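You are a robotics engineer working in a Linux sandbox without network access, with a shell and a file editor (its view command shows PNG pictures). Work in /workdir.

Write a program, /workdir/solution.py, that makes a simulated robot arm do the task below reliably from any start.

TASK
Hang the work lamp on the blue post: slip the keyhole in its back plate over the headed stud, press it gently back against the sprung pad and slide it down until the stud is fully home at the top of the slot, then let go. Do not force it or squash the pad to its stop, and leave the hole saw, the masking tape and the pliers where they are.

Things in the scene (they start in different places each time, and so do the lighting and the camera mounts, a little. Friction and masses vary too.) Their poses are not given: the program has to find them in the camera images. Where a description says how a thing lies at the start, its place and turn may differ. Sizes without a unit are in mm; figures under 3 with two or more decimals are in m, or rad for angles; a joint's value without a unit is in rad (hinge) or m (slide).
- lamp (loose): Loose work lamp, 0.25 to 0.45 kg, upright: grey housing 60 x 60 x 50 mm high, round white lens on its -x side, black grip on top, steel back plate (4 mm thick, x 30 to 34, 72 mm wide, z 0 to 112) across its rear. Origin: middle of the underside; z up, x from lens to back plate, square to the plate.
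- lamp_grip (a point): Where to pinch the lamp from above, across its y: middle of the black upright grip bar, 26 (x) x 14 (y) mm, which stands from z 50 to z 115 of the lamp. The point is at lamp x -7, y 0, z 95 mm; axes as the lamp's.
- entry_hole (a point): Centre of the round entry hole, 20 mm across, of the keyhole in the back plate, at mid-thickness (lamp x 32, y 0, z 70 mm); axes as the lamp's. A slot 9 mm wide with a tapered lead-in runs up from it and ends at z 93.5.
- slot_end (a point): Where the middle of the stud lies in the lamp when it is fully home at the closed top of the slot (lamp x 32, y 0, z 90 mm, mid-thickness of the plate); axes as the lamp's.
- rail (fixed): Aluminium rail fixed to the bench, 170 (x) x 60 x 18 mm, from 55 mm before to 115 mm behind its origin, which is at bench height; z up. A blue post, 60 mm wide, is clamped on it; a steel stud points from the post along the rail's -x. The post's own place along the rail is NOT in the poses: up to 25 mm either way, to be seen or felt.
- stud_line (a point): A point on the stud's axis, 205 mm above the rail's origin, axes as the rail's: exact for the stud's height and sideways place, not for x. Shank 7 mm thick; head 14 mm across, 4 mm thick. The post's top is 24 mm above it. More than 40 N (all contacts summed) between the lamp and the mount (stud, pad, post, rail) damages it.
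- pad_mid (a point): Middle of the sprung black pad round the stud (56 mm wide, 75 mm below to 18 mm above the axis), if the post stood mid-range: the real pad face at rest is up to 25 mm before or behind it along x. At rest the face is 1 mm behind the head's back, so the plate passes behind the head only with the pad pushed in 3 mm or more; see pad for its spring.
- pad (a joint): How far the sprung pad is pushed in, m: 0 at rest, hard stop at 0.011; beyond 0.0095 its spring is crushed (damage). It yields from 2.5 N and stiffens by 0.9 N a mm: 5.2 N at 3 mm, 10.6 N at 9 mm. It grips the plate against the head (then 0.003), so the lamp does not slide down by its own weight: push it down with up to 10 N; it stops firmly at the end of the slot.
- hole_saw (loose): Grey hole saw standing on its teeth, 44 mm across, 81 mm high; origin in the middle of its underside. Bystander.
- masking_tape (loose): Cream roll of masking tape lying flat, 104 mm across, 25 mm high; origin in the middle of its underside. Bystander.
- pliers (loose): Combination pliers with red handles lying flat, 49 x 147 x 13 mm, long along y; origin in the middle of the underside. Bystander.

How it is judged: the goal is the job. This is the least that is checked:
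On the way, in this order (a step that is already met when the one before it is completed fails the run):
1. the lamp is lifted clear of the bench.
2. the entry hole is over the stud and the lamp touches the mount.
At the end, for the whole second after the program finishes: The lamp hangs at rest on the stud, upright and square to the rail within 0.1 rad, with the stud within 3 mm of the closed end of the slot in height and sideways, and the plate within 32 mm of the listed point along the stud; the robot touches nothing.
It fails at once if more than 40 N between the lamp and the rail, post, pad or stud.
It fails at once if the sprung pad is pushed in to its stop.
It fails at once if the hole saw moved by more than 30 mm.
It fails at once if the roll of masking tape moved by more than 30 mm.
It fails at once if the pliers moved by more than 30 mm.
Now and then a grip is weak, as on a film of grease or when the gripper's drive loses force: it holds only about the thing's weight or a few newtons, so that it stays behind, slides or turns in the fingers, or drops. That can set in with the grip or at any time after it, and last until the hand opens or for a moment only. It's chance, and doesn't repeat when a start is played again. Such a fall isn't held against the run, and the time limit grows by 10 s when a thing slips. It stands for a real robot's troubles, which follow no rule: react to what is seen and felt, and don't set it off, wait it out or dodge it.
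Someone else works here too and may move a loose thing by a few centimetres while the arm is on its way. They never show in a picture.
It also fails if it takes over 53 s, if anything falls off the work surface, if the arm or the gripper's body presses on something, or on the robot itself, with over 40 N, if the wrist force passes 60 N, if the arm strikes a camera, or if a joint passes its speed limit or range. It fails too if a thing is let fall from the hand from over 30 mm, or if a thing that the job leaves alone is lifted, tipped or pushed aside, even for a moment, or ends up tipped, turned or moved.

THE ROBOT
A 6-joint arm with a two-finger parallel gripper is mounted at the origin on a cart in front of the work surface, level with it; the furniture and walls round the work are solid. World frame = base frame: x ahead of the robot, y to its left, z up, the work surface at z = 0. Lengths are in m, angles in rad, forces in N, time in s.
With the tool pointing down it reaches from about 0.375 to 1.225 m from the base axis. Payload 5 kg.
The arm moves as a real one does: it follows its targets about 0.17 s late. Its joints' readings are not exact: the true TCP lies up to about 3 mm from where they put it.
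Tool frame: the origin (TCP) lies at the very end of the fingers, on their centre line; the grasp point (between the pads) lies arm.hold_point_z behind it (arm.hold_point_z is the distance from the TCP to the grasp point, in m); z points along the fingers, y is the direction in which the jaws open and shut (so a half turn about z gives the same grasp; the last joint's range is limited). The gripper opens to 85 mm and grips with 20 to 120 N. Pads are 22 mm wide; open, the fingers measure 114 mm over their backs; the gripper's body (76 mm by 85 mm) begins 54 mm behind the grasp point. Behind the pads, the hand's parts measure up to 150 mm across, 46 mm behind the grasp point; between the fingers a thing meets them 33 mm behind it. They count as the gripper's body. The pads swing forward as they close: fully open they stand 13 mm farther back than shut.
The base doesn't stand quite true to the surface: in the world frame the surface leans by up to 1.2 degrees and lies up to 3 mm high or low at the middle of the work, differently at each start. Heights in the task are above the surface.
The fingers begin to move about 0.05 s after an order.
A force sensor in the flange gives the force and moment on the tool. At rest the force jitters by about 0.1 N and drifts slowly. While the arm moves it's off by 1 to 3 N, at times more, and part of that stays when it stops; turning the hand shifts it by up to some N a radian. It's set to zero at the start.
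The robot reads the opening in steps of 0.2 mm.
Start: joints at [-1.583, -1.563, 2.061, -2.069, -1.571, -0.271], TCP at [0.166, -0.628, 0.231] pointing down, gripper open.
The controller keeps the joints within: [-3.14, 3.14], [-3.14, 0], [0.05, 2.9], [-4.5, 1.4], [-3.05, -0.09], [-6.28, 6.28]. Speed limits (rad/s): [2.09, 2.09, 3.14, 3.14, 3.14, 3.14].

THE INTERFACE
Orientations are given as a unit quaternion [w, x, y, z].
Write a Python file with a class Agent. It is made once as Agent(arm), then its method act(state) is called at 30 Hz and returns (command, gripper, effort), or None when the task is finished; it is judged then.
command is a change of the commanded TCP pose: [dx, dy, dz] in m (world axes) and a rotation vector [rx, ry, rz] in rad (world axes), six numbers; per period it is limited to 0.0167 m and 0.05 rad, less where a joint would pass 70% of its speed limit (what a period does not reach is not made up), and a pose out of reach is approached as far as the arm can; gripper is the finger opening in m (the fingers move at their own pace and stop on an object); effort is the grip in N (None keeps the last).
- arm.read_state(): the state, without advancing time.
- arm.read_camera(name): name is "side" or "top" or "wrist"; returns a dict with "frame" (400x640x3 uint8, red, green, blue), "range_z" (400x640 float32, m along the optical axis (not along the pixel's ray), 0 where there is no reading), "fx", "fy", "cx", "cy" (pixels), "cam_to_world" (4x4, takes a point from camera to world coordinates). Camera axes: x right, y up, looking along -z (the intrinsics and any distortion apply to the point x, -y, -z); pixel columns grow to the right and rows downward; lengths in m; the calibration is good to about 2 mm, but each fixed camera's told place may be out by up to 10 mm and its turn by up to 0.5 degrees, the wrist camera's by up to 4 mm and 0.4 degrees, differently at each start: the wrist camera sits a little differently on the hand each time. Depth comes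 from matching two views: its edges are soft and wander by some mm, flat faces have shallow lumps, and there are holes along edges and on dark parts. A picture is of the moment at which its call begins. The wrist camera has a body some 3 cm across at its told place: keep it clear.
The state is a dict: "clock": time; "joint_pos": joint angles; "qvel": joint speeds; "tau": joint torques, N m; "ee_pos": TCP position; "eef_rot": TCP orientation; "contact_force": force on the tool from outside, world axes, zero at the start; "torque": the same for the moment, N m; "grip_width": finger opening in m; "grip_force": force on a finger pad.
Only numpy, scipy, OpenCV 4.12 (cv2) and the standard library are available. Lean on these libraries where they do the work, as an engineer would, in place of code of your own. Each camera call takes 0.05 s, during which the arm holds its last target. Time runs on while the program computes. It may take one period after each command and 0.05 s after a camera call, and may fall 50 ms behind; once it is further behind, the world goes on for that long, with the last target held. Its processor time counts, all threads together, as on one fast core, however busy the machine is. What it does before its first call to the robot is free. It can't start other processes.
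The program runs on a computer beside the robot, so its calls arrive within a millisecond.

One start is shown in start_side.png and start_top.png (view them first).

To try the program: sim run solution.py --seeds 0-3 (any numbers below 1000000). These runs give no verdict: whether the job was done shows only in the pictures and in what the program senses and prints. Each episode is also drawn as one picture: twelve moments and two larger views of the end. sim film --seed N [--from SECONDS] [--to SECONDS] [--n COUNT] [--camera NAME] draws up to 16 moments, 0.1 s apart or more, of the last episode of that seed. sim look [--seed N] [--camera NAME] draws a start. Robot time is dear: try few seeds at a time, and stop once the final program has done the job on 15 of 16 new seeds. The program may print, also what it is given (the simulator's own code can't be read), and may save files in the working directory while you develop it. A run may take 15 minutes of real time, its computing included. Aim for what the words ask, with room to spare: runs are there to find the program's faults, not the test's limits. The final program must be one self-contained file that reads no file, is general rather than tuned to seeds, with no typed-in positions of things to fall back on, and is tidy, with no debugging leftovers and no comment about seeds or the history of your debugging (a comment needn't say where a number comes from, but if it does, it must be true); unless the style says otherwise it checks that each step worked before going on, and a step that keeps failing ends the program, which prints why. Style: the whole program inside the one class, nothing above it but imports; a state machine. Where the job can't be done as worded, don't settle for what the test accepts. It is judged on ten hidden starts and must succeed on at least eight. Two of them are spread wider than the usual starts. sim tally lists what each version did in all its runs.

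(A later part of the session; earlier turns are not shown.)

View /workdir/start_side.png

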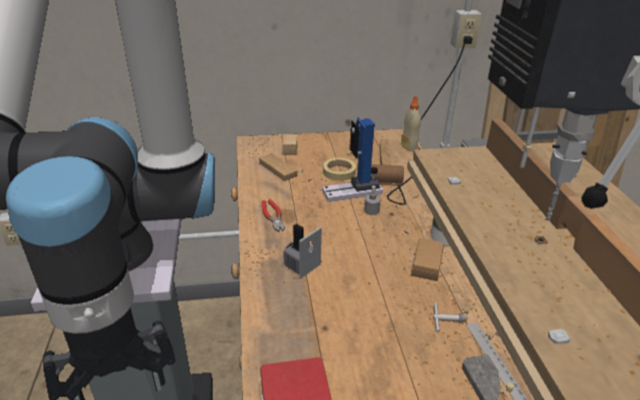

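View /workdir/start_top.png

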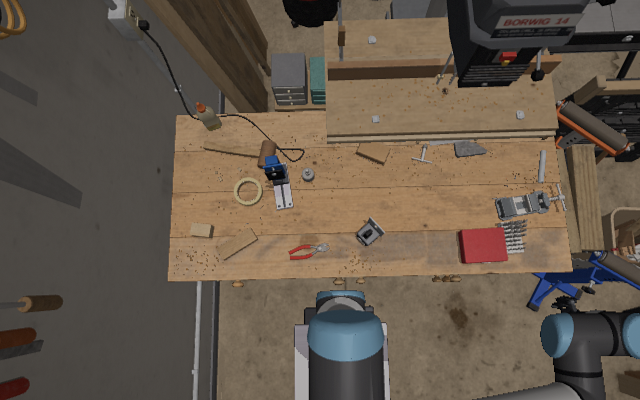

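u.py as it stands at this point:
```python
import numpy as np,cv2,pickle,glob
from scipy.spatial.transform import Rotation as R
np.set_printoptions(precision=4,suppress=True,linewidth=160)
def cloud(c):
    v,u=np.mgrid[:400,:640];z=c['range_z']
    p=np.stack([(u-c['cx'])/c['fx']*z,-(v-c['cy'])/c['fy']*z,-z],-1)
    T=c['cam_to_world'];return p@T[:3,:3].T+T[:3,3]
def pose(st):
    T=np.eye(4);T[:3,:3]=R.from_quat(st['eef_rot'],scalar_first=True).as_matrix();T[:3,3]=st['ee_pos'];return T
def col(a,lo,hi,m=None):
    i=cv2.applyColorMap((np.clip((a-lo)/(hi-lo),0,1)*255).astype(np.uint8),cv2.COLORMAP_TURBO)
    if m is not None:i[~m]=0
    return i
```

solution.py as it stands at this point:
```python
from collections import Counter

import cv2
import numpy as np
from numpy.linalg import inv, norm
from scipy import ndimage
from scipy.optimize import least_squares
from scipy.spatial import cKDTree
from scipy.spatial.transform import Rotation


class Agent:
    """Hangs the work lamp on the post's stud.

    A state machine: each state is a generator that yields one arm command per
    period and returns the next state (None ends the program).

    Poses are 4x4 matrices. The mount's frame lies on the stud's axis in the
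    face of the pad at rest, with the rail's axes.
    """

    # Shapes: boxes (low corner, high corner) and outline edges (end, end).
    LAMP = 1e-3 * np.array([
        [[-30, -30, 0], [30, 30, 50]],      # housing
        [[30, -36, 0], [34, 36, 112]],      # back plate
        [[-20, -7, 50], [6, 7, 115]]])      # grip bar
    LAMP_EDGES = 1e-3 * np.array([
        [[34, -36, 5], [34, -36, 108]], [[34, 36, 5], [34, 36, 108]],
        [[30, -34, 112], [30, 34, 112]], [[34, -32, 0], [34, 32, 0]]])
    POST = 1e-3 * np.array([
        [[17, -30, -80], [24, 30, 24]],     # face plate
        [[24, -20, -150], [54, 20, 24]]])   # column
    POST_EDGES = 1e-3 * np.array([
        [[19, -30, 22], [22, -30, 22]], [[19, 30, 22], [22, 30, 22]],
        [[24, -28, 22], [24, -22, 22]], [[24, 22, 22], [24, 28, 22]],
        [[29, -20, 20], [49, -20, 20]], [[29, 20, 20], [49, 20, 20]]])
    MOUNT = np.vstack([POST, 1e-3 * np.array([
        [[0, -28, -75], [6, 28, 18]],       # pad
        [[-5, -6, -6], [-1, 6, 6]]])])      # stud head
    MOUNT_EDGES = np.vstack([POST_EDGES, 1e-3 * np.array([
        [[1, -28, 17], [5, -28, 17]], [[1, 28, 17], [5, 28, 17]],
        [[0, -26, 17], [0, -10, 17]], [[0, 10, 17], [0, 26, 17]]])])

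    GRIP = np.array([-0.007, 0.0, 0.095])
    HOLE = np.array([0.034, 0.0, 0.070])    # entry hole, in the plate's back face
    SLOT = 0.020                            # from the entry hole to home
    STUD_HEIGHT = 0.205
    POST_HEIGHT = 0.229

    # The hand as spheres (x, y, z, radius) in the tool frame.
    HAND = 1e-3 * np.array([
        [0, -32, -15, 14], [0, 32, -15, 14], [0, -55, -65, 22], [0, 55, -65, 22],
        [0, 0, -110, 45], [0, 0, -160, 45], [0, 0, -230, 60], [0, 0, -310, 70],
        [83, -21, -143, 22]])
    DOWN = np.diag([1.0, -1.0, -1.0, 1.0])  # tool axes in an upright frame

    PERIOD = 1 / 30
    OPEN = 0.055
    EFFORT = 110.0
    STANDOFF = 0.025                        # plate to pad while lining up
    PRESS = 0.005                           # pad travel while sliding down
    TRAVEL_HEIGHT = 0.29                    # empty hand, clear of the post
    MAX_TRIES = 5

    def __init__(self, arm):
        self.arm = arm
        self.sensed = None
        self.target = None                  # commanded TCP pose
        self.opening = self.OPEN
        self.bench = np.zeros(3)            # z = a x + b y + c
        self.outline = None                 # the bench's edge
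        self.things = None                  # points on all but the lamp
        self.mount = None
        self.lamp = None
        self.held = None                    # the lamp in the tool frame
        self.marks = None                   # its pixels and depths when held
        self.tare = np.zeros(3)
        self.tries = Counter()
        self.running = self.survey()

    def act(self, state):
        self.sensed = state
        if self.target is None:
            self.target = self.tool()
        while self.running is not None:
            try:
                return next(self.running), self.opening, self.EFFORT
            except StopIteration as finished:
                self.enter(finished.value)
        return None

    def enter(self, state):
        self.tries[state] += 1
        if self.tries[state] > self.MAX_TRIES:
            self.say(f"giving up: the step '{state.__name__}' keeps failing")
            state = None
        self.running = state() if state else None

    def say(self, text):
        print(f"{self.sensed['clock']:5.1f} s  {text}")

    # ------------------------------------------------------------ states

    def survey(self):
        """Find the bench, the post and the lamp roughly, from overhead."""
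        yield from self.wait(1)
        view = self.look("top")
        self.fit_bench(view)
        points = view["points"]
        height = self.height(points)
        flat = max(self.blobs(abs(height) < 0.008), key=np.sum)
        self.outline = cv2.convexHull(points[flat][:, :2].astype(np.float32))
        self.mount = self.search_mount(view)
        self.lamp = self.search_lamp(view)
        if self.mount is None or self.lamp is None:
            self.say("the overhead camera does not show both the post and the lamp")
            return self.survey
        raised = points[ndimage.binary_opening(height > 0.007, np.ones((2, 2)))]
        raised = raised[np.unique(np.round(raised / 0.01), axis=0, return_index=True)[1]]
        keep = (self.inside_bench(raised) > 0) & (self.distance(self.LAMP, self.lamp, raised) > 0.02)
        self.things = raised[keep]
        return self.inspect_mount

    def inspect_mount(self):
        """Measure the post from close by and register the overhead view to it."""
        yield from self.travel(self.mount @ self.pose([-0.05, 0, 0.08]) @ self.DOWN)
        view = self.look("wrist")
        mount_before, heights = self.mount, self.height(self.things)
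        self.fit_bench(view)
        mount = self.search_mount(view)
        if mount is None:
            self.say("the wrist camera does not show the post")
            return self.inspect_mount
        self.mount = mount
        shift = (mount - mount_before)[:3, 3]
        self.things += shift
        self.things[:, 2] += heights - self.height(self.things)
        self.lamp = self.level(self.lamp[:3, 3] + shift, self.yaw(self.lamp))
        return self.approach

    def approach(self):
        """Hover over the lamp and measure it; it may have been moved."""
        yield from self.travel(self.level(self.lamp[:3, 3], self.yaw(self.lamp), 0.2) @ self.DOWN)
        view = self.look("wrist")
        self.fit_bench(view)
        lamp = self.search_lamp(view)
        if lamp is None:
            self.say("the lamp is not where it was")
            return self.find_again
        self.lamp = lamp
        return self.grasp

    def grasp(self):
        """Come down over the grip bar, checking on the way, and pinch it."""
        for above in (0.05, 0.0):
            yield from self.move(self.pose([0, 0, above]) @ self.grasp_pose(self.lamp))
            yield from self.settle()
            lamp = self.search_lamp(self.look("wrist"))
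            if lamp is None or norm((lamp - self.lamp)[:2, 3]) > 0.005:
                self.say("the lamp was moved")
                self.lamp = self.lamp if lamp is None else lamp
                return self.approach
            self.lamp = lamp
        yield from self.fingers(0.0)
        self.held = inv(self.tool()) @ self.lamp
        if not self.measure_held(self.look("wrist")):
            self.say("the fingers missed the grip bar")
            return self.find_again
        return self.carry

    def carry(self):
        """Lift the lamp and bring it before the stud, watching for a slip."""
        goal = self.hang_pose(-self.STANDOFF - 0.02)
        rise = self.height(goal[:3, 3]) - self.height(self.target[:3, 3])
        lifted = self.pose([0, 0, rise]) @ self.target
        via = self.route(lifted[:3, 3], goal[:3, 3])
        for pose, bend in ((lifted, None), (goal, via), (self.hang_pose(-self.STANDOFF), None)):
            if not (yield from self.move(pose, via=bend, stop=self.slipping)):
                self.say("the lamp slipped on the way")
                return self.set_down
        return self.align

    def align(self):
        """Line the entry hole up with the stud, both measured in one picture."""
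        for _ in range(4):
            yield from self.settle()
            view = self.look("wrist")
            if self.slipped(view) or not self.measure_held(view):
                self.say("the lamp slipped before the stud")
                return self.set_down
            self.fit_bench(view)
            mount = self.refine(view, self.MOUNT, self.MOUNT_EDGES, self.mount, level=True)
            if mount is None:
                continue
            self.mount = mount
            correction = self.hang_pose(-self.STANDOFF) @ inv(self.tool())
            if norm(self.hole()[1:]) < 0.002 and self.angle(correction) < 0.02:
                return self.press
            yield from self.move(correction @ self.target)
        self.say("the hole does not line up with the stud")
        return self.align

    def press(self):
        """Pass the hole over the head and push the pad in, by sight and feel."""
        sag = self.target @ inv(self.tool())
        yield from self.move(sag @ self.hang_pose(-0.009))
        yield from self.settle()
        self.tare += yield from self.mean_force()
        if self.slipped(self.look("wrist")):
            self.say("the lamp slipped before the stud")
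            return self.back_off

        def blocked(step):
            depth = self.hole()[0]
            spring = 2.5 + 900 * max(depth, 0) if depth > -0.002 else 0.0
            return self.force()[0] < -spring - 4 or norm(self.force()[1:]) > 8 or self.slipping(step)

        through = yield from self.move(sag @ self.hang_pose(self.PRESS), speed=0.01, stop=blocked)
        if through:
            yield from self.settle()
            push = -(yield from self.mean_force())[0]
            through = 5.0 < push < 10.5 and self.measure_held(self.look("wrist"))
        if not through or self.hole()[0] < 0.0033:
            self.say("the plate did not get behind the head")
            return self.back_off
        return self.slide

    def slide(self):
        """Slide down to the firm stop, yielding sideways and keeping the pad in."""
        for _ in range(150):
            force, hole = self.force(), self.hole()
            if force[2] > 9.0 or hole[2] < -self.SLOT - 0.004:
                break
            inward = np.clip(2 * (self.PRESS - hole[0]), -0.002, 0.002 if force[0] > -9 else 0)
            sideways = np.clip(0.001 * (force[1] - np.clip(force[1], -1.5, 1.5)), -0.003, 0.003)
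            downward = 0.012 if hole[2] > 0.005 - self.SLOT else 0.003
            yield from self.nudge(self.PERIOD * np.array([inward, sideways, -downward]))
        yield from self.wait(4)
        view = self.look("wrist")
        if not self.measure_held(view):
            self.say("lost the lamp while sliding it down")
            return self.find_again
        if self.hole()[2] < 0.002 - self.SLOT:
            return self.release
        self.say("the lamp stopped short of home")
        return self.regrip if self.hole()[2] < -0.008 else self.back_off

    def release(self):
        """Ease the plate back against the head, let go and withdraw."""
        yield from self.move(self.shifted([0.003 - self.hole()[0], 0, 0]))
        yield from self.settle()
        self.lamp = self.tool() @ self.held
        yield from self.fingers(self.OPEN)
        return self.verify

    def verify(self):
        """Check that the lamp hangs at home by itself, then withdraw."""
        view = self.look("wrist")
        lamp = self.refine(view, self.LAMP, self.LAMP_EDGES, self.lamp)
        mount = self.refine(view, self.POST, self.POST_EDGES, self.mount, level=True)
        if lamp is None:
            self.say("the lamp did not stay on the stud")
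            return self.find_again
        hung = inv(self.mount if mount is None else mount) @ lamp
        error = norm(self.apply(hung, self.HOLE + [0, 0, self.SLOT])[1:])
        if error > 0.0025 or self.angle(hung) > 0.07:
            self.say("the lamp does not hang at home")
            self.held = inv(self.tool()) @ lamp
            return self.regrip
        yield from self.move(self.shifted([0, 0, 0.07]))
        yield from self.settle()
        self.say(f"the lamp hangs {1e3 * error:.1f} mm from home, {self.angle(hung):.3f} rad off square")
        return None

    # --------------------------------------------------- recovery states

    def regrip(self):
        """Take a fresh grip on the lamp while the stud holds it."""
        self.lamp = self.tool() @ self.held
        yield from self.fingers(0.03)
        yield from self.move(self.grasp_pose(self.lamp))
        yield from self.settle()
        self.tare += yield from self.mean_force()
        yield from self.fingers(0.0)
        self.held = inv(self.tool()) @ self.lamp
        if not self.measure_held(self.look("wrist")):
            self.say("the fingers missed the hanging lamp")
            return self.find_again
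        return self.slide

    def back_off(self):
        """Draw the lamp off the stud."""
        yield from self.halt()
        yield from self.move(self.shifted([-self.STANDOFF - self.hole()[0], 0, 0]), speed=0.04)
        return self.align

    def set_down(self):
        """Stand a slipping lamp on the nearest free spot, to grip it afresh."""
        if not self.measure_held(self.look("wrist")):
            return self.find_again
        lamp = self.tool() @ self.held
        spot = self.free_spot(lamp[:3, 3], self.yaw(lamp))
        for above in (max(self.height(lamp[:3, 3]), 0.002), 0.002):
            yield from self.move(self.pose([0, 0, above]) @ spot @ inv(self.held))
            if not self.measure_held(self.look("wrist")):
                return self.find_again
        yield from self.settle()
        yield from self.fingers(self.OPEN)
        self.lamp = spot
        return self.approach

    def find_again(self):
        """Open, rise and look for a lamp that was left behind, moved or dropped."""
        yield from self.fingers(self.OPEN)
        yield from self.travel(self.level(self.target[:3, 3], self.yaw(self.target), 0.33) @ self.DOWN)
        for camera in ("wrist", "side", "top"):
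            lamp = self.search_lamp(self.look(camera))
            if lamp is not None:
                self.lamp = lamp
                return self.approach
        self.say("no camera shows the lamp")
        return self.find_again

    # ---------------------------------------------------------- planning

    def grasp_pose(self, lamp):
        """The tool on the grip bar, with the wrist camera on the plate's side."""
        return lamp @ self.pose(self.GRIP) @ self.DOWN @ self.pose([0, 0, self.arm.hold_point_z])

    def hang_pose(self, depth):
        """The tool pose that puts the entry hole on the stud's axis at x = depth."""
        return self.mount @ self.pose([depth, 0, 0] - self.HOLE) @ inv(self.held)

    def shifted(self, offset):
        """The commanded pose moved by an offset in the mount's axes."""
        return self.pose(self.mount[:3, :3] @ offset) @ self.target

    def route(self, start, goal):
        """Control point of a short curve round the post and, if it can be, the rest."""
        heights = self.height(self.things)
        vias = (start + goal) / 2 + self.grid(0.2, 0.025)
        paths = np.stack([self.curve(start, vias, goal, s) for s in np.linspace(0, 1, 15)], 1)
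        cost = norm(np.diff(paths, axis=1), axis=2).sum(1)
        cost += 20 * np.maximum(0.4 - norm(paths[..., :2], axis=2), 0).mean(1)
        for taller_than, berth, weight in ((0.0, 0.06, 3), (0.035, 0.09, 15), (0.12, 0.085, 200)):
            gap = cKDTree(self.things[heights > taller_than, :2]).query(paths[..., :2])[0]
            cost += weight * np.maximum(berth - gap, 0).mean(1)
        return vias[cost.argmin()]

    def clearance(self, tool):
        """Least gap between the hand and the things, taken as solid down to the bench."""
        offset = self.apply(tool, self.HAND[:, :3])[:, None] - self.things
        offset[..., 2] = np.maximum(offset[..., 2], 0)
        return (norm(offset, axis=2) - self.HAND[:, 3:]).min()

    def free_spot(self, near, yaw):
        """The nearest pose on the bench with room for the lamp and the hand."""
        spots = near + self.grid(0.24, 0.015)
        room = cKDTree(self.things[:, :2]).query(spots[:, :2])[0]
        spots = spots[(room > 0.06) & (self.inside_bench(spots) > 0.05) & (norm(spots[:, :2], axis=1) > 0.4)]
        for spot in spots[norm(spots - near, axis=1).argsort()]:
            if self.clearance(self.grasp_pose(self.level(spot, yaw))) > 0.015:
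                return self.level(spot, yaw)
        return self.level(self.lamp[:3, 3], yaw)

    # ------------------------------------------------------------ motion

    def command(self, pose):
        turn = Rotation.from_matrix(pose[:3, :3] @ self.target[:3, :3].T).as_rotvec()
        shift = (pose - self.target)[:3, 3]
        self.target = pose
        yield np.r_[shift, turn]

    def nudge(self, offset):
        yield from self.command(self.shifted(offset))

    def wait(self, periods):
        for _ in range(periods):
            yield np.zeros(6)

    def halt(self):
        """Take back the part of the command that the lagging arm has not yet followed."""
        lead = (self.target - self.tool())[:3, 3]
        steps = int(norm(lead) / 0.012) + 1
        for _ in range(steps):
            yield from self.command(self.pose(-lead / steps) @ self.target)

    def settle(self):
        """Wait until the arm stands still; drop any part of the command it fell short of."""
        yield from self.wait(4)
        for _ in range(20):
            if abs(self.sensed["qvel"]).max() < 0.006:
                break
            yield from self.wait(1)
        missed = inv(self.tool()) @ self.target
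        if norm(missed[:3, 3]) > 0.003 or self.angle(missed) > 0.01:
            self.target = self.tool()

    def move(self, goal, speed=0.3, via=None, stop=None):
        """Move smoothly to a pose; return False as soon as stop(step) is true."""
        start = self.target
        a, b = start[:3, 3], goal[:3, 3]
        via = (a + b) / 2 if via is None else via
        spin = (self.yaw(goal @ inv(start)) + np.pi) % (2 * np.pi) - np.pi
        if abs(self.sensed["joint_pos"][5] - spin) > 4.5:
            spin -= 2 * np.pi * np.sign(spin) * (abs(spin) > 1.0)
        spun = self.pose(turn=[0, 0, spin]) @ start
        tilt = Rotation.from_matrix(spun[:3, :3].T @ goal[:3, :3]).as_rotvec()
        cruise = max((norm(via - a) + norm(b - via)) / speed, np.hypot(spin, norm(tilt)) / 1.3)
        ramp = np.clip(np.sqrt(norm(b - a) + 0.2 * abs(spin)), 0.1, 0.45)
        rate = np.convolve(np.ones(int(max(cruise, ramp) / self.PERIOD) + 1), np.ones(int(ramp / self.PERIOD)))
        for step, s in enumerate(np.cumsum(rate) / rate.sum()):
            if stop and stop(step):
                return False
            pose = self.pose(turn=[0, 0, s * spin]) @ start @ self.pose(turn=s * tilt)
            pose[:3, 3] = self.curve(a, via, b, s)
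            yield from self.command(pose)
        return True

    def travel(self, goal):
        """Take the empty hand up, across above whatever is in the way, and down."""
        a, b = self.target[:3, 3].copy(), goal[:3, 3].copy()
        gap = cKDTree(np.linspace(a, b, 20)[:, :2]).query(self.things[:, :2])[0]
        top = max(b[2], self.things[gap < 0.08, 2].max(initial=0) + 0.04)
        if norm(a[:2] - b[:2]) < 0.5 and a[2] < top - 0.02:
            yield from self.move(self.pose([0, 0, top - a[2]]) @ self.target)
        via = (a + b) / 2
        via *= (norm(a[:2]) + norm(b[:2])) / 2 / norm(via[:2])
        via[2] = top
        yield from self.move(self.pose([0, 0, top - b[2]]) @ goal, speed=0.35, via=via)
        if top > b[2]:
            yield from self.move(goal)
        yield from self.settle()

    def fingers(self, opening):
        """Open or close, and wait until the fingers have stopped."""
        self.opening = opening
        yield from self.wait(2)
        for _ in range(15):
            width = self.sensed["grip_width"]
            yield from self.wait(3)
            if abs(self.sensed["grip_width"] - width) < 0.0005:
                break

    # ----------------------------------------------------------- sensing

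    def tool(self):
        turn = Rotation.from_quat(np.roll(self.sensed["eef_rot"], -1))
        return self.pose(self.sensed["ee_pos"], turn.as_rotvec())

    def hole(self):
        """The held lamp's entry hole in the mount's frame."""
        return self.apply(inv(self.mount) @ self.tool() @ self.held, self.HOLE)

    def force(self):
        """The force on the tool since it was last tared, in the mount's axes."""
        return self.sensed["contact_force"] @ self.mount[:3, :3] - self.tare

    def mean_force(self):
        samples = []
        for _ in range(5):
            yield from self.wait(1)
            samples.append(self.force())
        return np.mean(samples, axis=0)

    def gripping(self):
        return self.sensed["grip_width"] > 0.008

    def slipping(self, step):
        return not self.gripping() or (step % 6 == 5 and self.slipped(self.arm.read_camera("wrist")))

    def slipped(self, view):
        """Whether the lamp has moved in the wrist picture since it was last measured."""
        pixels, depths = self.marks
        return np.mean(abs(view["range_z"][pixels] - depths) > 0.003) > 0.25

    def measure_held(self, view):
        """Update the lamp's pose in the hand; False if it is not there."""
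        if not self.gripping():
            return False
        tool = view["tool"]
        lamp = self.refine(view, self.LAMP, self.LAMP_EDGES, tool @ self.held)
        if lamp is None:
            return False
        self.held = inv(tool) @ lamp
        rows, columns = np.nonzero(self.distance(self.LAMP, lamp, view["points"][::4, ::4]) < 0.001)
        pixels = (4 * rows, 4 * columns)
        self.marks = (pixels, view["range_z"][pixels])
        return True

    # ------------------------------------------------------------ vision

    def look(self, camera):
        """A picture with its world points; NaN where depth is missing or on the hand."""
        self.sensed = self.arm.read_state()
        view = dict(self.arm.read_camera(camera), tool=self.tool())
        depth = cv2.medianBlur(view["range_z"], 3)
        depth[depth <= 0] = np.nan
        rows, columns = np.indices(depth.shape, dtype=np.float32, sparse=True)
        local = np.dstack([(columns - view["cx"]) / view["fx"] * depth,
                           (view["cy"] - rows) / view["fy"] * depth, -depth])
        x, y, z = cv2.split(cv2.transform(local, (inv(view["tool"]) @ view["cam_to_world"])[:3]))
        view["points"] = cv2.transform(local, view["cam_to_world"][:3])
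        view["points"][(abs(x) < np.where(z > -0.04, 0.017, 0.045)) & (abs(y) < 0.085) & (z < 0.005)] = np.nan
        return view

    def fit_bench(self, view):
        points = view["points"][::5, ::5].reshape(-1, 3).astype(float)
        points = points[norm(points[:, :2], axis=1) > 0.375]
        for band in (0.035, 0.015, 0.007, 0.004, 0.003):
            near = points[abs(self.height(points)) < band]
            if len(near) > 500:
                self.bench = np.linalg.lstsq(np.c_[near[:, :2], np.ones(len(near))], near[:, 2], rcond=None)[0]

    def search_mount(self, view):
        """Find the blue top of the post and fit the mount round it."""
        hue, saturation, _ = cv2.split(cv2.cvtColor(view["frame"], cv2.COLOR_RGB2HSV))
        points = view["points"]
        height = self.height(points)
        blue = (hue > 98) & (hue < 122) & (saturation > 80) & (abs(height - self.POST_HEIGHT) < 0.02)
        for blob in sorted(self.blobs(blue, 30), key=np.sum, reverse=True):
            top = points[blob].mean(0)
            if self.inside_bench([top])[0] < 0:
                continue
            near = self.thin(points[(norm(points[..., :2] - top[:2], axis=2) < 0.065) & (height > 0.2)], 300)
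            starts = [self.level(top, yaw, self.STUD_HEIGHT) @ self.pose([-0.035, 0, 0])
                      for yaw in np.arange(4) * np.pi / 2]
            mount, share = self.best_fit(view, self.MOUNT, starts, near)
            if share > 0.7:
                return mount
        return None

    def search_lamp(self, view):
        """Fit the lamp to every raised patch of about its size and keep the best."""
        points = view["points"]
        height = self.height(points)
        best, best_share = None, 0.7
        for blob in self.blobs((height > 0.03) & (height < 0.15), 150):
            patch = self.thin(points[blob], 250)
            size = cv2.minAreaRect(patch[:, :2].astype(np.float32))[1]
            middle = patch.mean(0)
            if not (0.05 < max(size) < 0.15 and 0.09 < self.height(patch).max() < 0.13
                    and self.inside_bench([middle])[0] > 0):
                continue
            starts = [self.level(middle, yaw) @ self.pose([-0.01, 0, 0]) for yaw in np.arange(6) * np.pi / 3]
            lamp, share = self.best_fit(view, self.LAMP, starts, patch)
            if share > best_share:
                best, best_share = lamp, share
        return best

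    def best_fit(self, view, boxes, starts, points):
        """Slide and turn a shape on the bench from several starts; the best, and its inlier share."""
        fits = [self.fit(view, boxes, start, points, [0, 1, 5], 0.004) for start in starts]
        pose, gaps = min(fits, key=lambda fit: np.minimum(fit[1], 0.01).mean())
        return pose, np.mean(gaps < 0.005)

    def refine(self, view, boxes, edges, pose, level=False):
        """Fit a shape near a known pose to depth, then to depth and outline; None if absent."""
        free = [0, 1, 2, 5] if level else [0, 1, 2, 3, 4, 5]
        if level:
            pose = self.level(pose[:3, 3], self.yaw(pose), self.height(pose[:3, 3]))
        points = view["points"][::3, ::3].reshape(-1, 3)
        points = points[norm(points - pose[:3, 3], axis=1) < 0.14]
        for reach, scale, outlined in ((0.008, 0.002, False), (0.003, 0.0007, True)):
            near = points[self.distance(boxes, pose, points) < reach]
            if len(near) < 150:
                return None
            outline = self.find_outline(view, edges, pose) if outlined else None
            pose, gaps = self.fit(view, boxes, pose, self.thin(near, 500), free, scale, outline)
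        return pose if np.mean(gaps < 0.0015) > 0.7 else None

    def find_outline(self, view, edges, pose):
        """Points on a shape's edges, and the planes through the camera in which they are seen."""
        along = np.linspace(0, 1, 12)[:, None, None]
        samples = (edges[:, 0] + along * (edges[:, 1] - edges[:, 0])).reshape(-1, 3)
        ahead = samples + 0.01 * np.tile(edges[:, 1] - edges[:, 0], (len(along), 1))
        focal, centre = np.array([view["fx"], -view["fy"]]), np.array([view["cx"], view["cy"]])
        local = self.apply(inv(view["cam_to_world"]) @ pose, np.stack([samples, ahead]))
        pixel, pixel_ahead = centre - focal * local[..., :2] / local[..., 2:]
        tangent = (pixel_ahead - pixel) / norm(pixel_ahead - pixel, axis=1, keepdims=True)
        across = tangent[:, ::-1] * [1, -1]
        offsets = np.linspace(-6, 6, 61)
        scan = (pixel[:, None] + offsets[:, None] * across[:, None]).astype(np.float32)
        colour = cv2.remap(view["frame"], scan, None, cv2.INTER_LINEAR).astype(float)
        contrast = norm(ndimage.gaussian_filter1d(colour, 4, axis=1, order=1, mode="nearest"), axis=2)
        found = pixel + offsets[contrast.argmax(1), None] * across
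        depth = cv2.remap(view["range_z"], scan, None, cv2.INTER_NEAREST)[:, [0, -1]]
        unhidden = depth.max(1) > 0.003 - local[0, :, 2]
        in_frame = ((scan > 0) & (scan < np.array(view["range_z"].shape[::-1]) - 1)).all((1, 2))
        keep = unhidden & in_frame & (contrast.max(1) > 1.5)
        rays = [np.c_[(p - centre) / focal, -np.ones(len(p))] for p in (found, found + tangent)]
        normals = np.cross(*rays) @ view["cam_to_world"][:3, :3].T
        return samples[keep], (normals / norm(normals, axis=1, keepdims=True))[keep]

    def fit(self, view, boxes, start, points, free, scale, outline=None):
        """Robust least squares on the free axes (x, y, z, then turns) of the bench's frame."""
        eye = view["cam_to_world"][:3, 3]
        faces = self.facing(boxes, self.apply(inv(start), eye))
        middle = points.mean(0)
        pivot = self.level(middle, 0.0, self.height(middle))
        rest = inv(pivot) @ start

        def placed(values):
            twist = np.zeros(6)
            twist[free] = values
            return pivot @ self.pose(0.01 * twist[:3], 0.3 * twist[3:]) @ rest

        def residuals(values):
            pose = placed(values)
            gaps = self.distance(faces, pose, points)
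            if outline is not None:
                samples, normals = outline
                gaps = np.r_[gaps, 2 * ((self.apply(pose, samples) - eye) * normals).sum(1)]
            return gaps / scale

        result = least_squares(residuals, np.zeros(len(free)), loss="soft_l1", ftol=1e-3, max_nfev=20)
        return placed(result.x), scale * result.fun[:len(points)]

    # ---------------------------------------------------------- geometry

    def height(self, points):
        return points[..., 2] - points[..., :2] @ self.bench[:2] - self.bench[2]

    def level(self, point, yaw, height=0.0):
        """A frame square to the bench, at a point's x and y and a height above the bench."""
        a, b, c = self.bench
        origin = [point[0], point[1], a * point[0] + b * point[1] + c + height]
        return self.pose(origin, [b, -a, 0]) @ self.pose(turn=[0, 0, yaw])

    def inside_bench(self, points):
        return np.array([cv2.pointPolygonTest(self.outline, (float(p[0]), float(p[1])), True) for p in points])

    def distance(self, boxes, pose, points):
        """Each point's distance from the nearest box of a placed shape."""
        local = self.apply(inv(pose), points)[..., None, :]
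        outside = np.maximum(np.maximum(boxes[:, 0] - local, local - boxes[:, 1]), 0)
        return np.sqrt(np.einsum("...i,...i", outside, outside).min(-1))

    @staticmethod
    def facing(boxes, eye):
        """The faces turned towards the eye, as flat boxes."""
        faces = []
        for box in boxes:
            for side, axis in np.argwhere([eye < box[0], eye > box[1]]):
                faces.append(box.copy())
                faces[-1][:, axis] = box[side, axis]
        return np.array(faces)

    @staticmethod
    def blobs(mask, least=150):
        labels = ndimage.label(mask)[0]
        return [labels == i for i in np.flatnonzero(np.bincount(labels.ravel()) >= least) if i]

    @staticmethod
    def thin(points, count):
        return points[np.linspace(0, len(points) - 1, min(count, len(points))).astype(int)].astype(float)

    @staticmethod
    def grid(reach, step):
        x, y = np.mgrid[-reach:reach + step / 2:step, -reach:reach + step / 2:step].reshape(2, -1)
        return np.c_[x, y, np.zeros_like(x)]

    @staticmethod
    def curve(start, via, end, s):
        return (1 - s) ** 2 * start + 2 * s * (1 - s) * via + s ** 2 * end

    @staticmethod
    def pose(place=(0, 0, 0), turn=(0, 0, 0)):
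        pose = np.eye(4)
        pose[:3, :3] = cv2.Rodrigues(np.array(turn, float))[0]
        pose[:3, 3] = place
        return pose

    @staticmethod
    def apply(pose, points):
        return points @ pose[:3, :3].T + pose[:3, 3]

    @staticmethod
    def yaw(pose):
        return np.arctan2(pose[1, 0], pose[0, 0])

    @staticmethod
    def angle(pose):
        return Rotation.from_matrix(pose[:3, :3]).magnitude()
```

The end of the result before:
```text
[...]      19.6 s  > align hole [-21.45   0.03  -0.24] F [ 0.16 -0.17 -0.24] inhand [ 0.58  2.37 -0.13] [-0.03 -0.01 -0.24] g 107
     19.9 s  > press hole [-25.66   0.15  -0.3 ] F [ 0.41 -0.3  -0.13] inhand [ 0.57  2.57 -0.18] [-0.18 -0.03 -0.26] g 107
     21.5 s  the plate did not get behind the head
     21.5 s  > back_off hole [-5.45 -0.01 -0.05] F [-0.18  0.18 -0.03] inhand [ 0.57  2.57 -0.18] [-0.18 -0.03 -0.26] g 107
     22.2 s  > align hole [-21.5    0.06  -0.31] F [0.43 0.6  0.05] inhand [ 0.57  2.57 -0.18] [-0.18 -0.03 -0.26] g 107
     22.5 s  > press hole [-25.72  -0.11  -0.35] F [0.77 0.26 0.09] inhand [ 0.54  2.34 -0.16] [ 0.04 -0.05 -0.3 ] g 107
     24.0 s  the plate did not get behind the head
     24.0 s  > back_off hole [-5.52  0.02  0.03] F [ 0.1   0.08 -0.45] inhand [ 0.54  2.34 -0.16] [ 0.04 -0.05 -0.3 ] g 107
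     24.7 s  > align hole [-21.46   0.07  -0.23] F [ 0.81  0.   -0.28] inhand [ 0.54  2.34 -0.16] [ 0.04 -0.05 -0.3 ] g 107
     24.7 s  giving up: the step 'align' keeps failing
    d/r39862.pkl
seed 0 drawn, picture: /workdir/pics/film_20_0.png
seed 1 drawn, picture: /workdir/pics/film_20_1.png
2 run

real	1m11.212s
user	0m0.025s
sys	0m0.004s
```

```bash
cd /workdir; cat > lg.py <<'E'
from u import *
import sys
np.set_printoptions(precision=2)
V,L=pickle.load(open(f'd/r{sys.argv[1]}.pkl','rb'));a,b=map(float,sys.argv[2:4]);n=int(sys.argv[4]) if len(sys.argv)>4 else 1
for s in [s for s in L if a<s['clock']<b][::n]:print(f"{s['clock']:.2f}",s['name'],s['hole']*1e3 if s['hole'] is not None else '',s['F'],s['torque'],round(s['grip_force'],1),round(s['grip_width']*1e3,1))
im=[]
for v in V:
    if a<v['t']<b:
        i=v['frame'][...,::-1].copy();cv2.putText(i,f"{v['name']} {v['t']:.1f}",(5,20),0,.7,(0,255,0),2);im.append(i)
im=im[:12]
if im:
    im+=[im[0]*0]*(-len(im)%3);cv2.imwrite('m.png',np.vstack([np.hstack(im[i:i+3]) for i in range(0,len(im),3)]))
E
python3 lg.py 12671 9.3 11.5; python3 lg.py 12671 15.5 16.6 2
```

```text
9.32 grasp  [ 11.01 -10.86   0.27] [-0.47 -0.26  0.1 ] 0.0 39.3
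9.36 grasp  [ 10.95 -10.83   0.19] [-0.46 -0.27  0.09] 0.0 34.2
9.39 grasp  [ 10.85 -10.78   0.34] [-0.45 -0.25  0.09] 0.0 29.3
9.43 grasp  [ 11.07 -10.92   0.33] [-0.46 -0.27  0.11] 0.0 24.2
9.46 grasp  [ 11.12 -10.87   0.29] [-0.49 -0.27  0.09] 0.0 19.2
9.49 grasp  [ 11.99 -13.66   2.06] [-1.11 -0.34  0.1 ] 0.7 14.3
9.53 grasp  [ 11.73 -10.71   2.75] [-0.29 -0.32  0.09] 107.0 12.8
9.56 grasp  [ 11.01 -10.44   2.59] [-0.25 -0.23  0.08] 107.1 12.8
9.59 grasp  [ 11.03 -10.7    2.34] [-0.25 -0.23  0.1 ] 107.1 12.8
9.62 carry [ -95.84 -111.1  -134.62] [ 11.09 -10.55   2.57] [-0.26 -0.23  0.09] 107.1 12.8
9.71 carry [ -95.85 -111.12 -134.64] [ 11.44 -10.79   0.93] [-0.38 -0.33  0.1 ] 107.2 12.8
9.74 carry [ -95.91 -111.11 -134.6 ] [ 11.2  -11.    -1.61] [-0.46 -0.39  0.09] 107.2 12.8
9.78 carry [ -96.07 -111.09 -134.42] [ 10.78 -11.01  -2.78] [-0.44 -0.25  0.1 ] 74.4 13.2
9.81 carry [ -96.21 -111.06 -133.9 ] [ 11.07 -11.21  -3.27] [-0.47 -0.3   0.11] 56.9 13.4
9.84 carry [ -96.29 -111.03 -132.86] [ 11.24 -10.92  -3.22] [-0.44 -0.3   0.11] 52.6 13.4
9.93 carry [ -96.24 -110.95 -128.3 ] [ 11.45 -10.71  -2.93] [-0.47 -0.33  0.09] 51.0 13.4
9.96 carry [ -96.23 -110.92 -126.25] [ 10.95 -11.2   -3.94] [-0.47 -0.3   0.08] 51.0 13.4
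9.99 carry [ -96.25 -110.9  -123.67] [ 10.4  -10.43  -4.63] [-0.47 -0.27  0.08] 51.0 13.4
10.03 carry [ -96.33 -110.83 -120.4 ] [ 10.58 -10.05  -5.5 ] [-0.44 -0.27  0.09] 50.9 13.4
10.06 carry [ -96.36 -110.77 -116.19] [11.25 -9.8  -4.35] [-0.44 -0.31  0.1 ] 50.9 13.4
10.09 set_down [ -95.61 -110.25 -103.11] [ 10.93 -10.16  -3.37] [-0.45 -0.3   0.1 ] 50.9 13.4
10.22 set_down [ -94.98 -110.12  -89.89] [ 10.35 -10.58  -0.86] [-0.45 -0.31  0.09] 50.8 13.4
10.26 set_down [ -94.93 -110.06  -86.55] [ 10.37 -10.92  -1.4 ] [-0.45 -0.3   0.08] 50.8 13.4
10.29 set_down [ -94.95 -110.03  -84.43] [ 11.17 -11.19  -0.98] [-0.44 -0.28  0.09] 50.8 13.4
10.32 set_down [ -94.94 -109.97  -83.43] [ 10.98 -10.79  -0.82] [-0.45 -0.29  0.08] 50.8 13.4
10.36 set_down [ -94.89 -109.96  -83.66] [ 11.17 -11.27  -0.87] [-0.47 -0.28  0.11] 50.8 13.4
10.39 set_down [ -94.83 -109.96  -85.02] [ 11.01 -10.55  -1.83] [-0.43 -0.31  0.09] 50.8 13.4
10.43 set_down [ -94.82 -109.94  -87.22] [ 11.43 -10.67  -1.6 ] [-0.43 -0.31  0.11] 50.8 13.4
10.46 set_down [ -94.77 -109.96  -89.88] [ 11.25 -10.62  -2.71] [-0.46 -0.32  0.1 ] 50.8 13.4
10.54 set_down [ -94.8  -109.96  -96.15] [ 11.64 -10.96  -3.  ] [-0.44 -0.33  0.11] 50.8 13.4
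10.57 set_down [ -94.82 -109.94  -98.03] [ 10.99 -11.1   -2.61] [-0.46 -0.35  0.1 ] 50.8 13.4
10.61 set_down [ -94.74 -109.95  -99.63] [ 11.33 -11.27  -2.57] [-0.44 -0.34  0.11] 50.8 13.4
10.64 set_down [ -94.66 -109.97 -101.31] [ 11.5  -11.61  -2.13] [-0.45 -0.36  0.11] 50.8 13.4
10.68 set_down [ -94.53 -110.   -103.22] [ 11.3  -11.    -1.22] [-0.46 -0.34  0.1 ] 50.9 13.4
10.71 set_down [ -94.44 -110.04 -105.62] [ 11.28 -11.18  -1.15] [-0.46 -0.34  0.12] 50.9 13.4
10.74 set_down [ -94.33 -110.09 -108.54] [ 11.58 -11.24  -1.5 ] [-0.43 -0.36  0.1 ] 50.9 13.4
10.78 set_down [ -94.28 -110.16 -111.92] [ 10.79 -11.42  -1.85] [-0.45 -0.37  0.1 ] 50.9 13.4
10.81 set_down [ -94.34 -110.2  -115.5 ] [ 11.   -11.59  -2.4 ] [-0.42 -0.34  0.11] 50.9 13.4
10.84 set_down [ -94.34 -110.3  -119.05] [ 11.1  -11.21  -3.42] [-0.42 -0.33  0.1 ] 50.9 13.4
10.93 set_down [ -94.6  -110.36 -126.1 ] [ 11.25 -11.27  -3.96] [-0.46 -0.37  0.11] 50.7 13.4
10.96 set_down [ -94.66 -110.39 -127.93] [ 11.51 -10.75  -3.74] [-0.46 -0.36  0.1 ] 50.6 13.4
10.99 set_down [ -94.65 -110.41 -129.27] [ 11.02 -10.8   -3.6 ] [-0.46 -0.35  0.11] 50.5 13.4
11.03 set_down [ -94.68 -110.43 -130.31] [ 11.18 -11.    -2.86] [-0.46 -0.35  0.11] 50.4 13.4
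11.06 set_down [ -94.65 -110.43 -131.02] [ 11.4  -11.04  -2.93] [-0.45 -0.34  0.1 ] 50.3 13.4
11.09 set_down [ -94.68 -110.44 -131.58] [ 11.12 -10.97  -2.88] [-0.46 -0.36  0.08] 50.1 13.4
11.12 set_down [ -94.64 -110.45 -131.93] [ 11.02 -11.16  -2.9 ] [-0.45 -0.33  0.12] 49.9 13.4
11.16 set_down [ -94.61 -110.46 -132.17] [ 10.65 -10.98  -2.84] [-0.46 -0.34  0.1 ] 49.7 13.4
11.19 set_down [ -94.59 -110.44 -132.34] [ 10.81 -10.91  -2.81] [-0.46 -0.34  0.08] 49.5 13.4
11.22 set_down [ -94.58 -110.44 -132.44] [ 11.15 -10.96  -2.73] [-0.45 -0.34  0.12] 49.4 13.4
11.26 set_down [ -94.55 -110.45 -132.54] [ 10.96 -11.19  -1.7 ] [-0.41 -0.31  0.08] 49.4 13.4
11.29 set_down [ -94.51 -110.45 -132.58] [ 10.79 -11.01  -1.44] [-0.39 -0.25  0.09] 49.5 13.4
11.32 set_down [ -94.5  -110.46 -132.61] [ 10.72 -10.86  -1.14] [-0.36 -0.25  0.08] 49.5 13.4
11.36 set_down [ -94.46 -110.48 -132.62] [ 10.55 -10.94  -0.35] [-0.44 -0.29  0.1 ] 0.0 14.8
11.39 set_down [ -94.41 -110.49 -132.6 ] [ 10.92 -11.1    0.19] [-0.46 -0.31  0.1 ] 0.0 19.4
11.43 set_down [ -94.37 -110.5  -132.58] [ 11.04 -11.03   0.  ] [-0.46 -0.29  0.11] 0.0 24.2
11.46 set_down [ -94.35 -110.49 -132.57] [ 11.19 -10.98   0.14] [-0.44 -0.29  0.11] 0.0 29.1
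11.49 set_down [ -94.34 -110.5  -132.57] [ 10.78 -11.01   0.16] [-0.46 -0.29  0.09] 0.0 34.2
15.51 grasp [ -91.12 -108.61 -135.9 ] [ 10.86 -10.61   3.31] [-0.23 -0.17  0.09] 107.1 12.8
15.57 grasp [ -91.11 -108.61 -135.89] [ 10.93 -11.04   3.49] [-0.33 -0.16  0.09] 107.1 12.8
15.69 carry [ -91.81 -108.79 -134.63] [ 10.86 -11.08   2.9 ] [-0.33 -0.2   0.1 ] 107.1 12.8
15.76 carry [ -92.04 -108.75 -134.43] [ 11.57 -10.79  -2.91] [-0.45 -0.33  0.09] 107.0 12.8
15.82 carry [ -92.33 -108.71 -132.92] [ 10.99 -10.81  -3.79] [-0.44 -0.27  0.08] 107.1 12.8
15.94 carry [ -92.26 -108.61 -126.31] [ 11.25 -10.38  -3.88] [-0.46 -0.33  0.11] 107.1 12.8
16.01 carry [ -92.36 -108.51 -120.43] [ 10.68 -10.72  -3.78] [-0.43 -0.3   0.08] 107.1 12.8
16.07 carry [ -92.38 -108.37 -111.14] [ 11.49 -10.87  -4.13] [-0.44 -0.3   0.08] 107.1 12.8
16.19 carry [ -91.79 -108.12  -90.23] [ 11.98 -10.79  -3.75] [-0.44 -0.33  0.1 ] 107.1 12.8
16.26 carry [ -91.93 -107.92  -77.62] [ 11.25 -11.05  -4.53] [-0.43 -0.27  0.1 ] 107.1 12.8
16.32 carry [ -91.81 -107.7   -62.61] [ 11.54 -10.82  -3.12] [-0.43 -0.3   0.1 ] 107.1 12.8
16.44 carry [ -91.38 -107.37  -38.17] [ 10.69 -11.72  -2.27] [-0.45 -0.35  0.08] 107.1 12.8
16.51 carry [ -91.61 -107.17  -27.52] [ 11.13 -10.25  -2.42] [-0.42 -0.29  0.09] 107.1 12.8
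16.57 carry [ -91.74 -107.    -17.92] [ 10.82 -11.    -2.38] [-0.43 -0.3   0.1 ] 107.1 12.8
```

```bash
cd /workdir; python3 - <<'E'
s=open('solution.py').read()
s=s.replace('''        rows, columns = np.nonzero(self.distance(self.LAMP, lamp, view["points"][::4, ::4]) < 0.001)
''','''        rows, columns = np.nonzero(self.distance(self.LAMP_TOPS, lamp, view["points"][::4, ::4]) < 0.001)
''')
s=s.replace('''    LAMP_EDGES = 1e-3''','''    LAMP_TOPS = 1e-3 * np.array([           # what the mount never hides
        [[-25, -25, 50], [25, 25, 50]], [[31, -33, 104], [34, 33, 112]]])
    LAMP_EDGES = 1e-3''')
s=s.replace('''        return not self.gripping() or (step''','''        weak = self.sensed["grip_force"] < 0.7 * self.EFFORT
        return weak or not self.gripping() or (step''')
open('solution.py','w').write(s)
E
cat solution.py devtail.py > dev.py; time sim run dev.py --seeds 0-3
```

```text
seed 0: ran (27.13 s, 0.18 s of it while the program computed)
  peaks (forces smoothed over 0.04 s; joint_speed as a share of its limit): {'wrist_N': 12.71, 'joint_speed': 0.38}
  printed:
      0.0 s  > inspect_mount 
      3.4 s  > approach 
      7.0 s  > grasp lamp [ 0.52 -0.06  0.  ] yaw -3.01 clear 0.044
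      9.5 s  > carry hole [ -98.26 -105.92 -134.59] F [ 10.52 -11.04   2.79] inhand [ 0.64 -1.43 -0.31] [ 0.17 -0.19  0.26] g 107
     14.0 s  > align hole [-34.13  -0.3   -0.19] F [-9.21 -5.32 -2.14] inhand [ 0.64 -1.43 -0.31] [ 0.17 -0.19  0.26] g 107
     14.8 s  > press hole [-24.82  -0.16  -0.05] F [-9.04 -6.16 -2.67] inhand [ 0.6  -1.57 -0.35] [0.27 0.01 0.26] g 107
     17.9 s  > slide hole [ 4.79  0.24 -0.21] F [-6.75 -0.15  1.58] inhand [ 0.79 -1.41 -0.37] [ 0.06 -0.2   0.14] g 107
     20.7 s  > release hole [  6.5    0.59 -20.23] F [-8.22  0.44 11.91] inhand [ 2.2  -2.27 -0.19] [0.21 0.49 1.77] g 109
     21.6 s  > verify hole [  3.26   0.5  -20.43] F [0.66 0.27 3.22] inhand [ 2.2  -2.27 -0.19] [0.21 0.49 1.77] g 0
     21.6 s  the lamp did not stay on the stud
     21.6 s  > find_again hole [  3.26   0.5  -20.43] F [0.66 0.27 3.22] inhand [ 2.2  -2.27 -0.19] [0.21 0.49 1.77] g 0
     23.2 s  no camera shows the lamp
     23.2 s  > find_again hole [  3.22   2.72 118.51] F [0.11 0.06 2.74] inhand [ 2.2  -2.27 -0.19] [0.21 0.49 1.77] g 0
     23.8 s  no camera shows the lamp
     23.8 s  > find_again hole [  3.21   2.73 118.57] F [0.31 0.02 2.73] inhand [ 2.2  -2.27 -0.19] [0.21 0.49 1.77] g 0
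     24.5 s  no camera shows the lamp
     24.5 s  > find_again hole [  3.2    2.74 118.54] F [0.41 0.31 2.23] inhand [ 2.2  -2.27 -0.19] [0.21 0.49 1.77] g 0
     25.1 s  no camera shows the lamp
     25.1 s  > find_again hole [  3.23   2.73 118.56] F [0.32 0.28 2.6 ] inhand [ 2.2  -2.27 -0.19] [0.21 0.49 1.77] g 0
     25.8 s  no camera shows the lamp
     25.8 s  > find_again hole [  3.21   2.75 118.54] F [0.45 0.4  2.73] inhand [ 2.2  -2.27 -0.19] [0.21 0.49 1.77] g 0
     25.8 s  giving up: the step 'find_again' keeps failing
    d/r12671.pkl
seed 1: ran (29.77 s, 0.17 s of it while the program computed)
  peaks (forces smoothed over 0.04 s; joint_speed as a share of its limit): {'wrist_N': 12.56, 'joint_speed': 0.32}
  printed:
      0.0 s  > inspect_mount 
      4.0 s  > approach 
      6.3 s  > grasp lamp [ 0.6 -0.1  0. ] yaw 0.46 clear 0.064
      8.8 s  > carry hole [ -27.85 -286.62 -134.7 ] F [ 3.16 10.37  2.13] inhand [ 0.49  2.51 -0.17] [-0.18 -0.15 -0.13] g 107
      8.9 s  the lamp slipped on the way
      8.9 s  > set_down hole [ -28.06 -286.44 -134.57] F [ 2.25 10.81 -2.99] inhand [ 0.49  2.51 -0.17] [-0.18 -0.15 -0.13] g 28
     10.2 s  > approach hole [ -30.82 -300.74 -132.34] F [ 2.87 10.91 -0.29] inhand [ 0.89  2.57 -3.28] [ 0.06 -0.17  0.04] g 0
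     11.4 s  > grasp lamp [ 0.6  -0.11  0.  ] yaw 0.45 clear 0.067
     13.9 s  > carry hole [ -30.75 -299.14 -134.66] F [3.37 9.98 2.33] inhand [ 0.42  2.44 -0.16] [-0.11 -0.11 -0.33] g 108
     17.1 s  > align hole [-34.14  -0.76  -0.22] F [ 3.29  9.08 -3.36] inhand [ 0.42  2.44 -0.16] [-0.11 -0.11 -0.33] g 107
     18.1 s  > press hole [-24.64   0.24  -0.01] F [ 3.65  9.47 -2.75] inhand [ 0.44  2.47 -0.21] [-0.03 -0.04 -0.34] g 107
     21.1 s  > slide hole [ 4.76  0.21 -0.25] F [-6.67 -0.09  1.51] inhand [ 0.61  2.54 -0.27] [ 0.09 -0.27 -0.29] g 107
     23.9 s  lost the lamp while sliding it down
     23.9 s  > find_again hole [  5.4    0.17 -20.01] F [-8.38  0.74 11.47] inhand [ 0.61  2.54 -0.27] [ 0.09 -0.27 -0.29] g 108
     25.8 s  no camera shows the lamp
     25.8 s  > find_again hole [  3.65   0.53 118.73] F [0.44 0.08 2.76] inhand [ 0.61  2.54 -0.27] [ 0.09 -0.27 -0.29] g 0
     26.5 s  no camera shows the lamp
     26.5 s  > find_again hole [  3.64   0.53 118.8 ] F [0.57 0.51 2.79] inhand [ 0.61  2.54 -0.27] [ 0.09 -0.27 -0.29] g 0
     27.1 s  no camera shows the lamp
     27.1 s  > find_again hole [  3.63   0.52 118.79] F [0.31 0.09 2.63] inhand [ 0.61  2.54 -0.27] [ 0.09 -0.27 -0.29] g 0
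     27.8 s  no camera shows the lamp
     27.8 s  > find_again hole [  3.64   0.54 118.77] F [0.37 0.29 2.68] inhand [ 0.61  2.54 -0.27] [ 0.09 -0.27 -0.29] g 0
     28.4 s  no camera shows the lamp
     28.4 s  > find_again hole [  3.65   0.54 118.81] F [0.15 0.13 2.65] inhand [ 0.61  2.54 -0.27] [ 0.09 -0.27 -0.29] g 0
     28.4 s  giving up: the step 'find_again' keeps failing
    d/r39862.pkl
seed 2: ran (25.97 s, 0.17 s of it while the program computed)
  peaks (forces smoothed over 0.04 s; joint_speed as a share of its limit): {'wrist_N': 13.56, 'joint_speed': 0.33}; upsets: ['lamp was moved 19 mm at 6.3 s']
  printed:
      0.0 s  > inspect_mount 
      3.7 s  > approach 
      6.0 s  > grasp lamp [ 0.48 -0.15 -0.  ] yaw -0.26 clear 0.076
      7.1 s  the lamp was moved
      7.1 s  > approach 
      8.4 s  > grasp lamp [ 0.49 -0.15 -0.  ] yaw -0.27 clear 0.064
     10.9 s  > carry hole [ -14.18 -279.58 -135.51] F [-0.29  1.39  0.88] inhand [ 0.15 -0.8   0.08] [-0.08 -0.22  0.02] g 107
     14.0 s  > align hole [-34.17  -0.64  -0.25] F [-0.9   2.19 -3.73] inhand [ 0.15 -0.8   0.08] [-0.08 -0.22  0.02] g 107
     14.4 s  > press hole [-25.51  -1.22  -0.59] F [-0.85  2.4  -3.55] inhand [ 0.21 -0.88  0.13] [ 0.03 -0.08  0.13] g 107
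     17.4 s  > slide hole [ 4.96  0.06 -0.2 ] F [-6.49 -0.02  1.66] inhand [ 0.37 -0.86  0.1 ] [-0.11 -0.33  0.15] g 107
     20.1 s  lost the lamp while sliding it down
     20.1 s  > find_again hole [  5.43   0.08 -20.  ] F [-9.53 -0.58 12.36] inhand [ 0.37 -0.86  0.1 ] [-0.11 -0.33  0.15] g 108
     22.0 s  no camera shows the lamp
     22.0 s  > find_again hole [  6.38   1.56 118.99] F [ 0.74 -0.65  2.95] inhand [ 0.37 -0.86  0.1 ] [-0.11 -0.33  0.15] g 0
     22.7 s  no camera shows the lamp
     22.7 s  > find_again hole [  6.35   1.57 118.98] F [ 0.64 -0.19  3.09] inhand [ 0.37 -0.86  0.1 ] [-0.11 -0.33  0.15] g 0
     23.3 s  no camera shows the lamp
     23.3 s  > find_again hole [  6.37   1.57 119.02] F [ 0.77 -0.37  3.29] inhand [ 0.37 -0.86  0.1 ] [-0.11 -0.33  0.15] g 0
     24.0 s  no camera shows the lamp
     24.0 s  > find_again hole [  6.37   1.56 119.  ] F [ 0.59 -0.4   2.92] inhand [ 0.37 -0.86  0.1 ] [-0.11 -0.33  0.15] g 0
     24.6 s  no camera shows the lamp
     24.6 s  > find_again hole [  6.36   1.55 118.99] F [ 0.69 -0.38  3.21] inhand [ 0.37 -0.86  0.1 ] [-0.11 -0.33  0.15] g 0
     24.6 s  giving up: the step 'find_again' keeps failing
    d/r29334.pkl
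seed 3: ran (23.51 s, 0.24 s of it while the program computed)
  peaks (forces smoothed over 0.04 s; joint_speed as a share of its limit): {'wrist_N': 12.21, 'joint_speed': 0.37}; upsets: ['lamp was moved 25 mm at 4.4 s']
  printed:
      0.0 s  > inspect_mount 
      3.5 s  > approach 
      5.6 s  > grasp lamp [ 0.57 -0.16  0.  ] yaw 0.14 clear 0.077
      8.1 s  > carry hole [  56.3  -289.18 -135.48] F [-2.71 -0.01  1.41] inhand [ 0.47 -0.39 -0.59] [ 0.09 -0.11 -0.01] g 107
     11.4 s  > align hole [-34.21  -0.57  -0.31] F [-2.65  0.64 -4.46] inhand [ 0.47 -0.39 -0.59] [ 0.09 -0.11 -0.01] g 107
     11.7 s  > press hole [-25.3   -0.22   0.26] F [-2.92  0.39 -4.67] inhand [ 0.44 -0.39 -0.53] [ 0.2   0.   -0.09] g 107
     14.8 s  > slide hole [ 4.97 -0.14 -0.3 ] F [-6.93 -0.02  1.19] inhand [ 0.65 -0.55 -0.53] [ 0.08 -0.11 -0.09] g 107
     17.6 s  lost the lamp while sliding it down
     17.6 s  > find_again hole [  5.49  -0.17 -20.01] F [-8.79  0.54 12.36] inhand [ 0.65 -0.55 -0.53] [ 0.08 -0.11 -0.09] g 108
     19.5 s  no camera shows the lamp
     19.5 s  > find_again hole [  8.67   0.75 118.74] F [ 0.18 -0.15  4.44] inhand [ 0.65 -0.55 -0.53] [ 0.08 -0.11 -0.09] g 0
     20.1 s  no camera shows the lamp
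     20.1 s  > find_again hole [  8.67   0.74 118.81] F [0.29 0.05 4.09] inhand [ 0.65 -0.55 -0.53] [ 0.08 -0.11 -0.09] g 0
     20.8 s  no camera shows the lamp
     20.8 s  > find_again hole [  8.67   0.72 118.79] F [ 0.35 -0.12  4.13] inhand [ 0.65 -0.55 -0.53] [ 0.08 -0.11 -0.09] g 0
     21.4 s  no camera shows the lamp
     21.4 s  > find_again hole [  8.68   0.73 118.8 ] F [ 0.27 -0.12  4.37] inhand [ 0.65 -0.55 -0.53] [ 0.08 -0.11 -0.09] g 0
     22.1 s  no camera shows the lamp
     22.1 s  > find_again hole [  8.68   0.72 118.81] F [ 0.17 -0.1   4.15] inhand [ 0.65 -0.55 -0.53] [ 0.08 -0.11 -0.09] g 0
     22.1 s  giving up: the step 'find_again' keeps failing
    d/r73780.pkl
seed 0 drawn, picture: /workdir/pics/film_24_0.png
seed 1 drawn, picture: /workdir/pics/film_24_1.png
seed 2 drawn, picture: /workdir/pics/film_24_2.png
seed 3 drawn, picture: /workdir/pics/film_24_3.png
4 run

real	1m7.207s
user	0m0.020s
sys	0m0.008s
```

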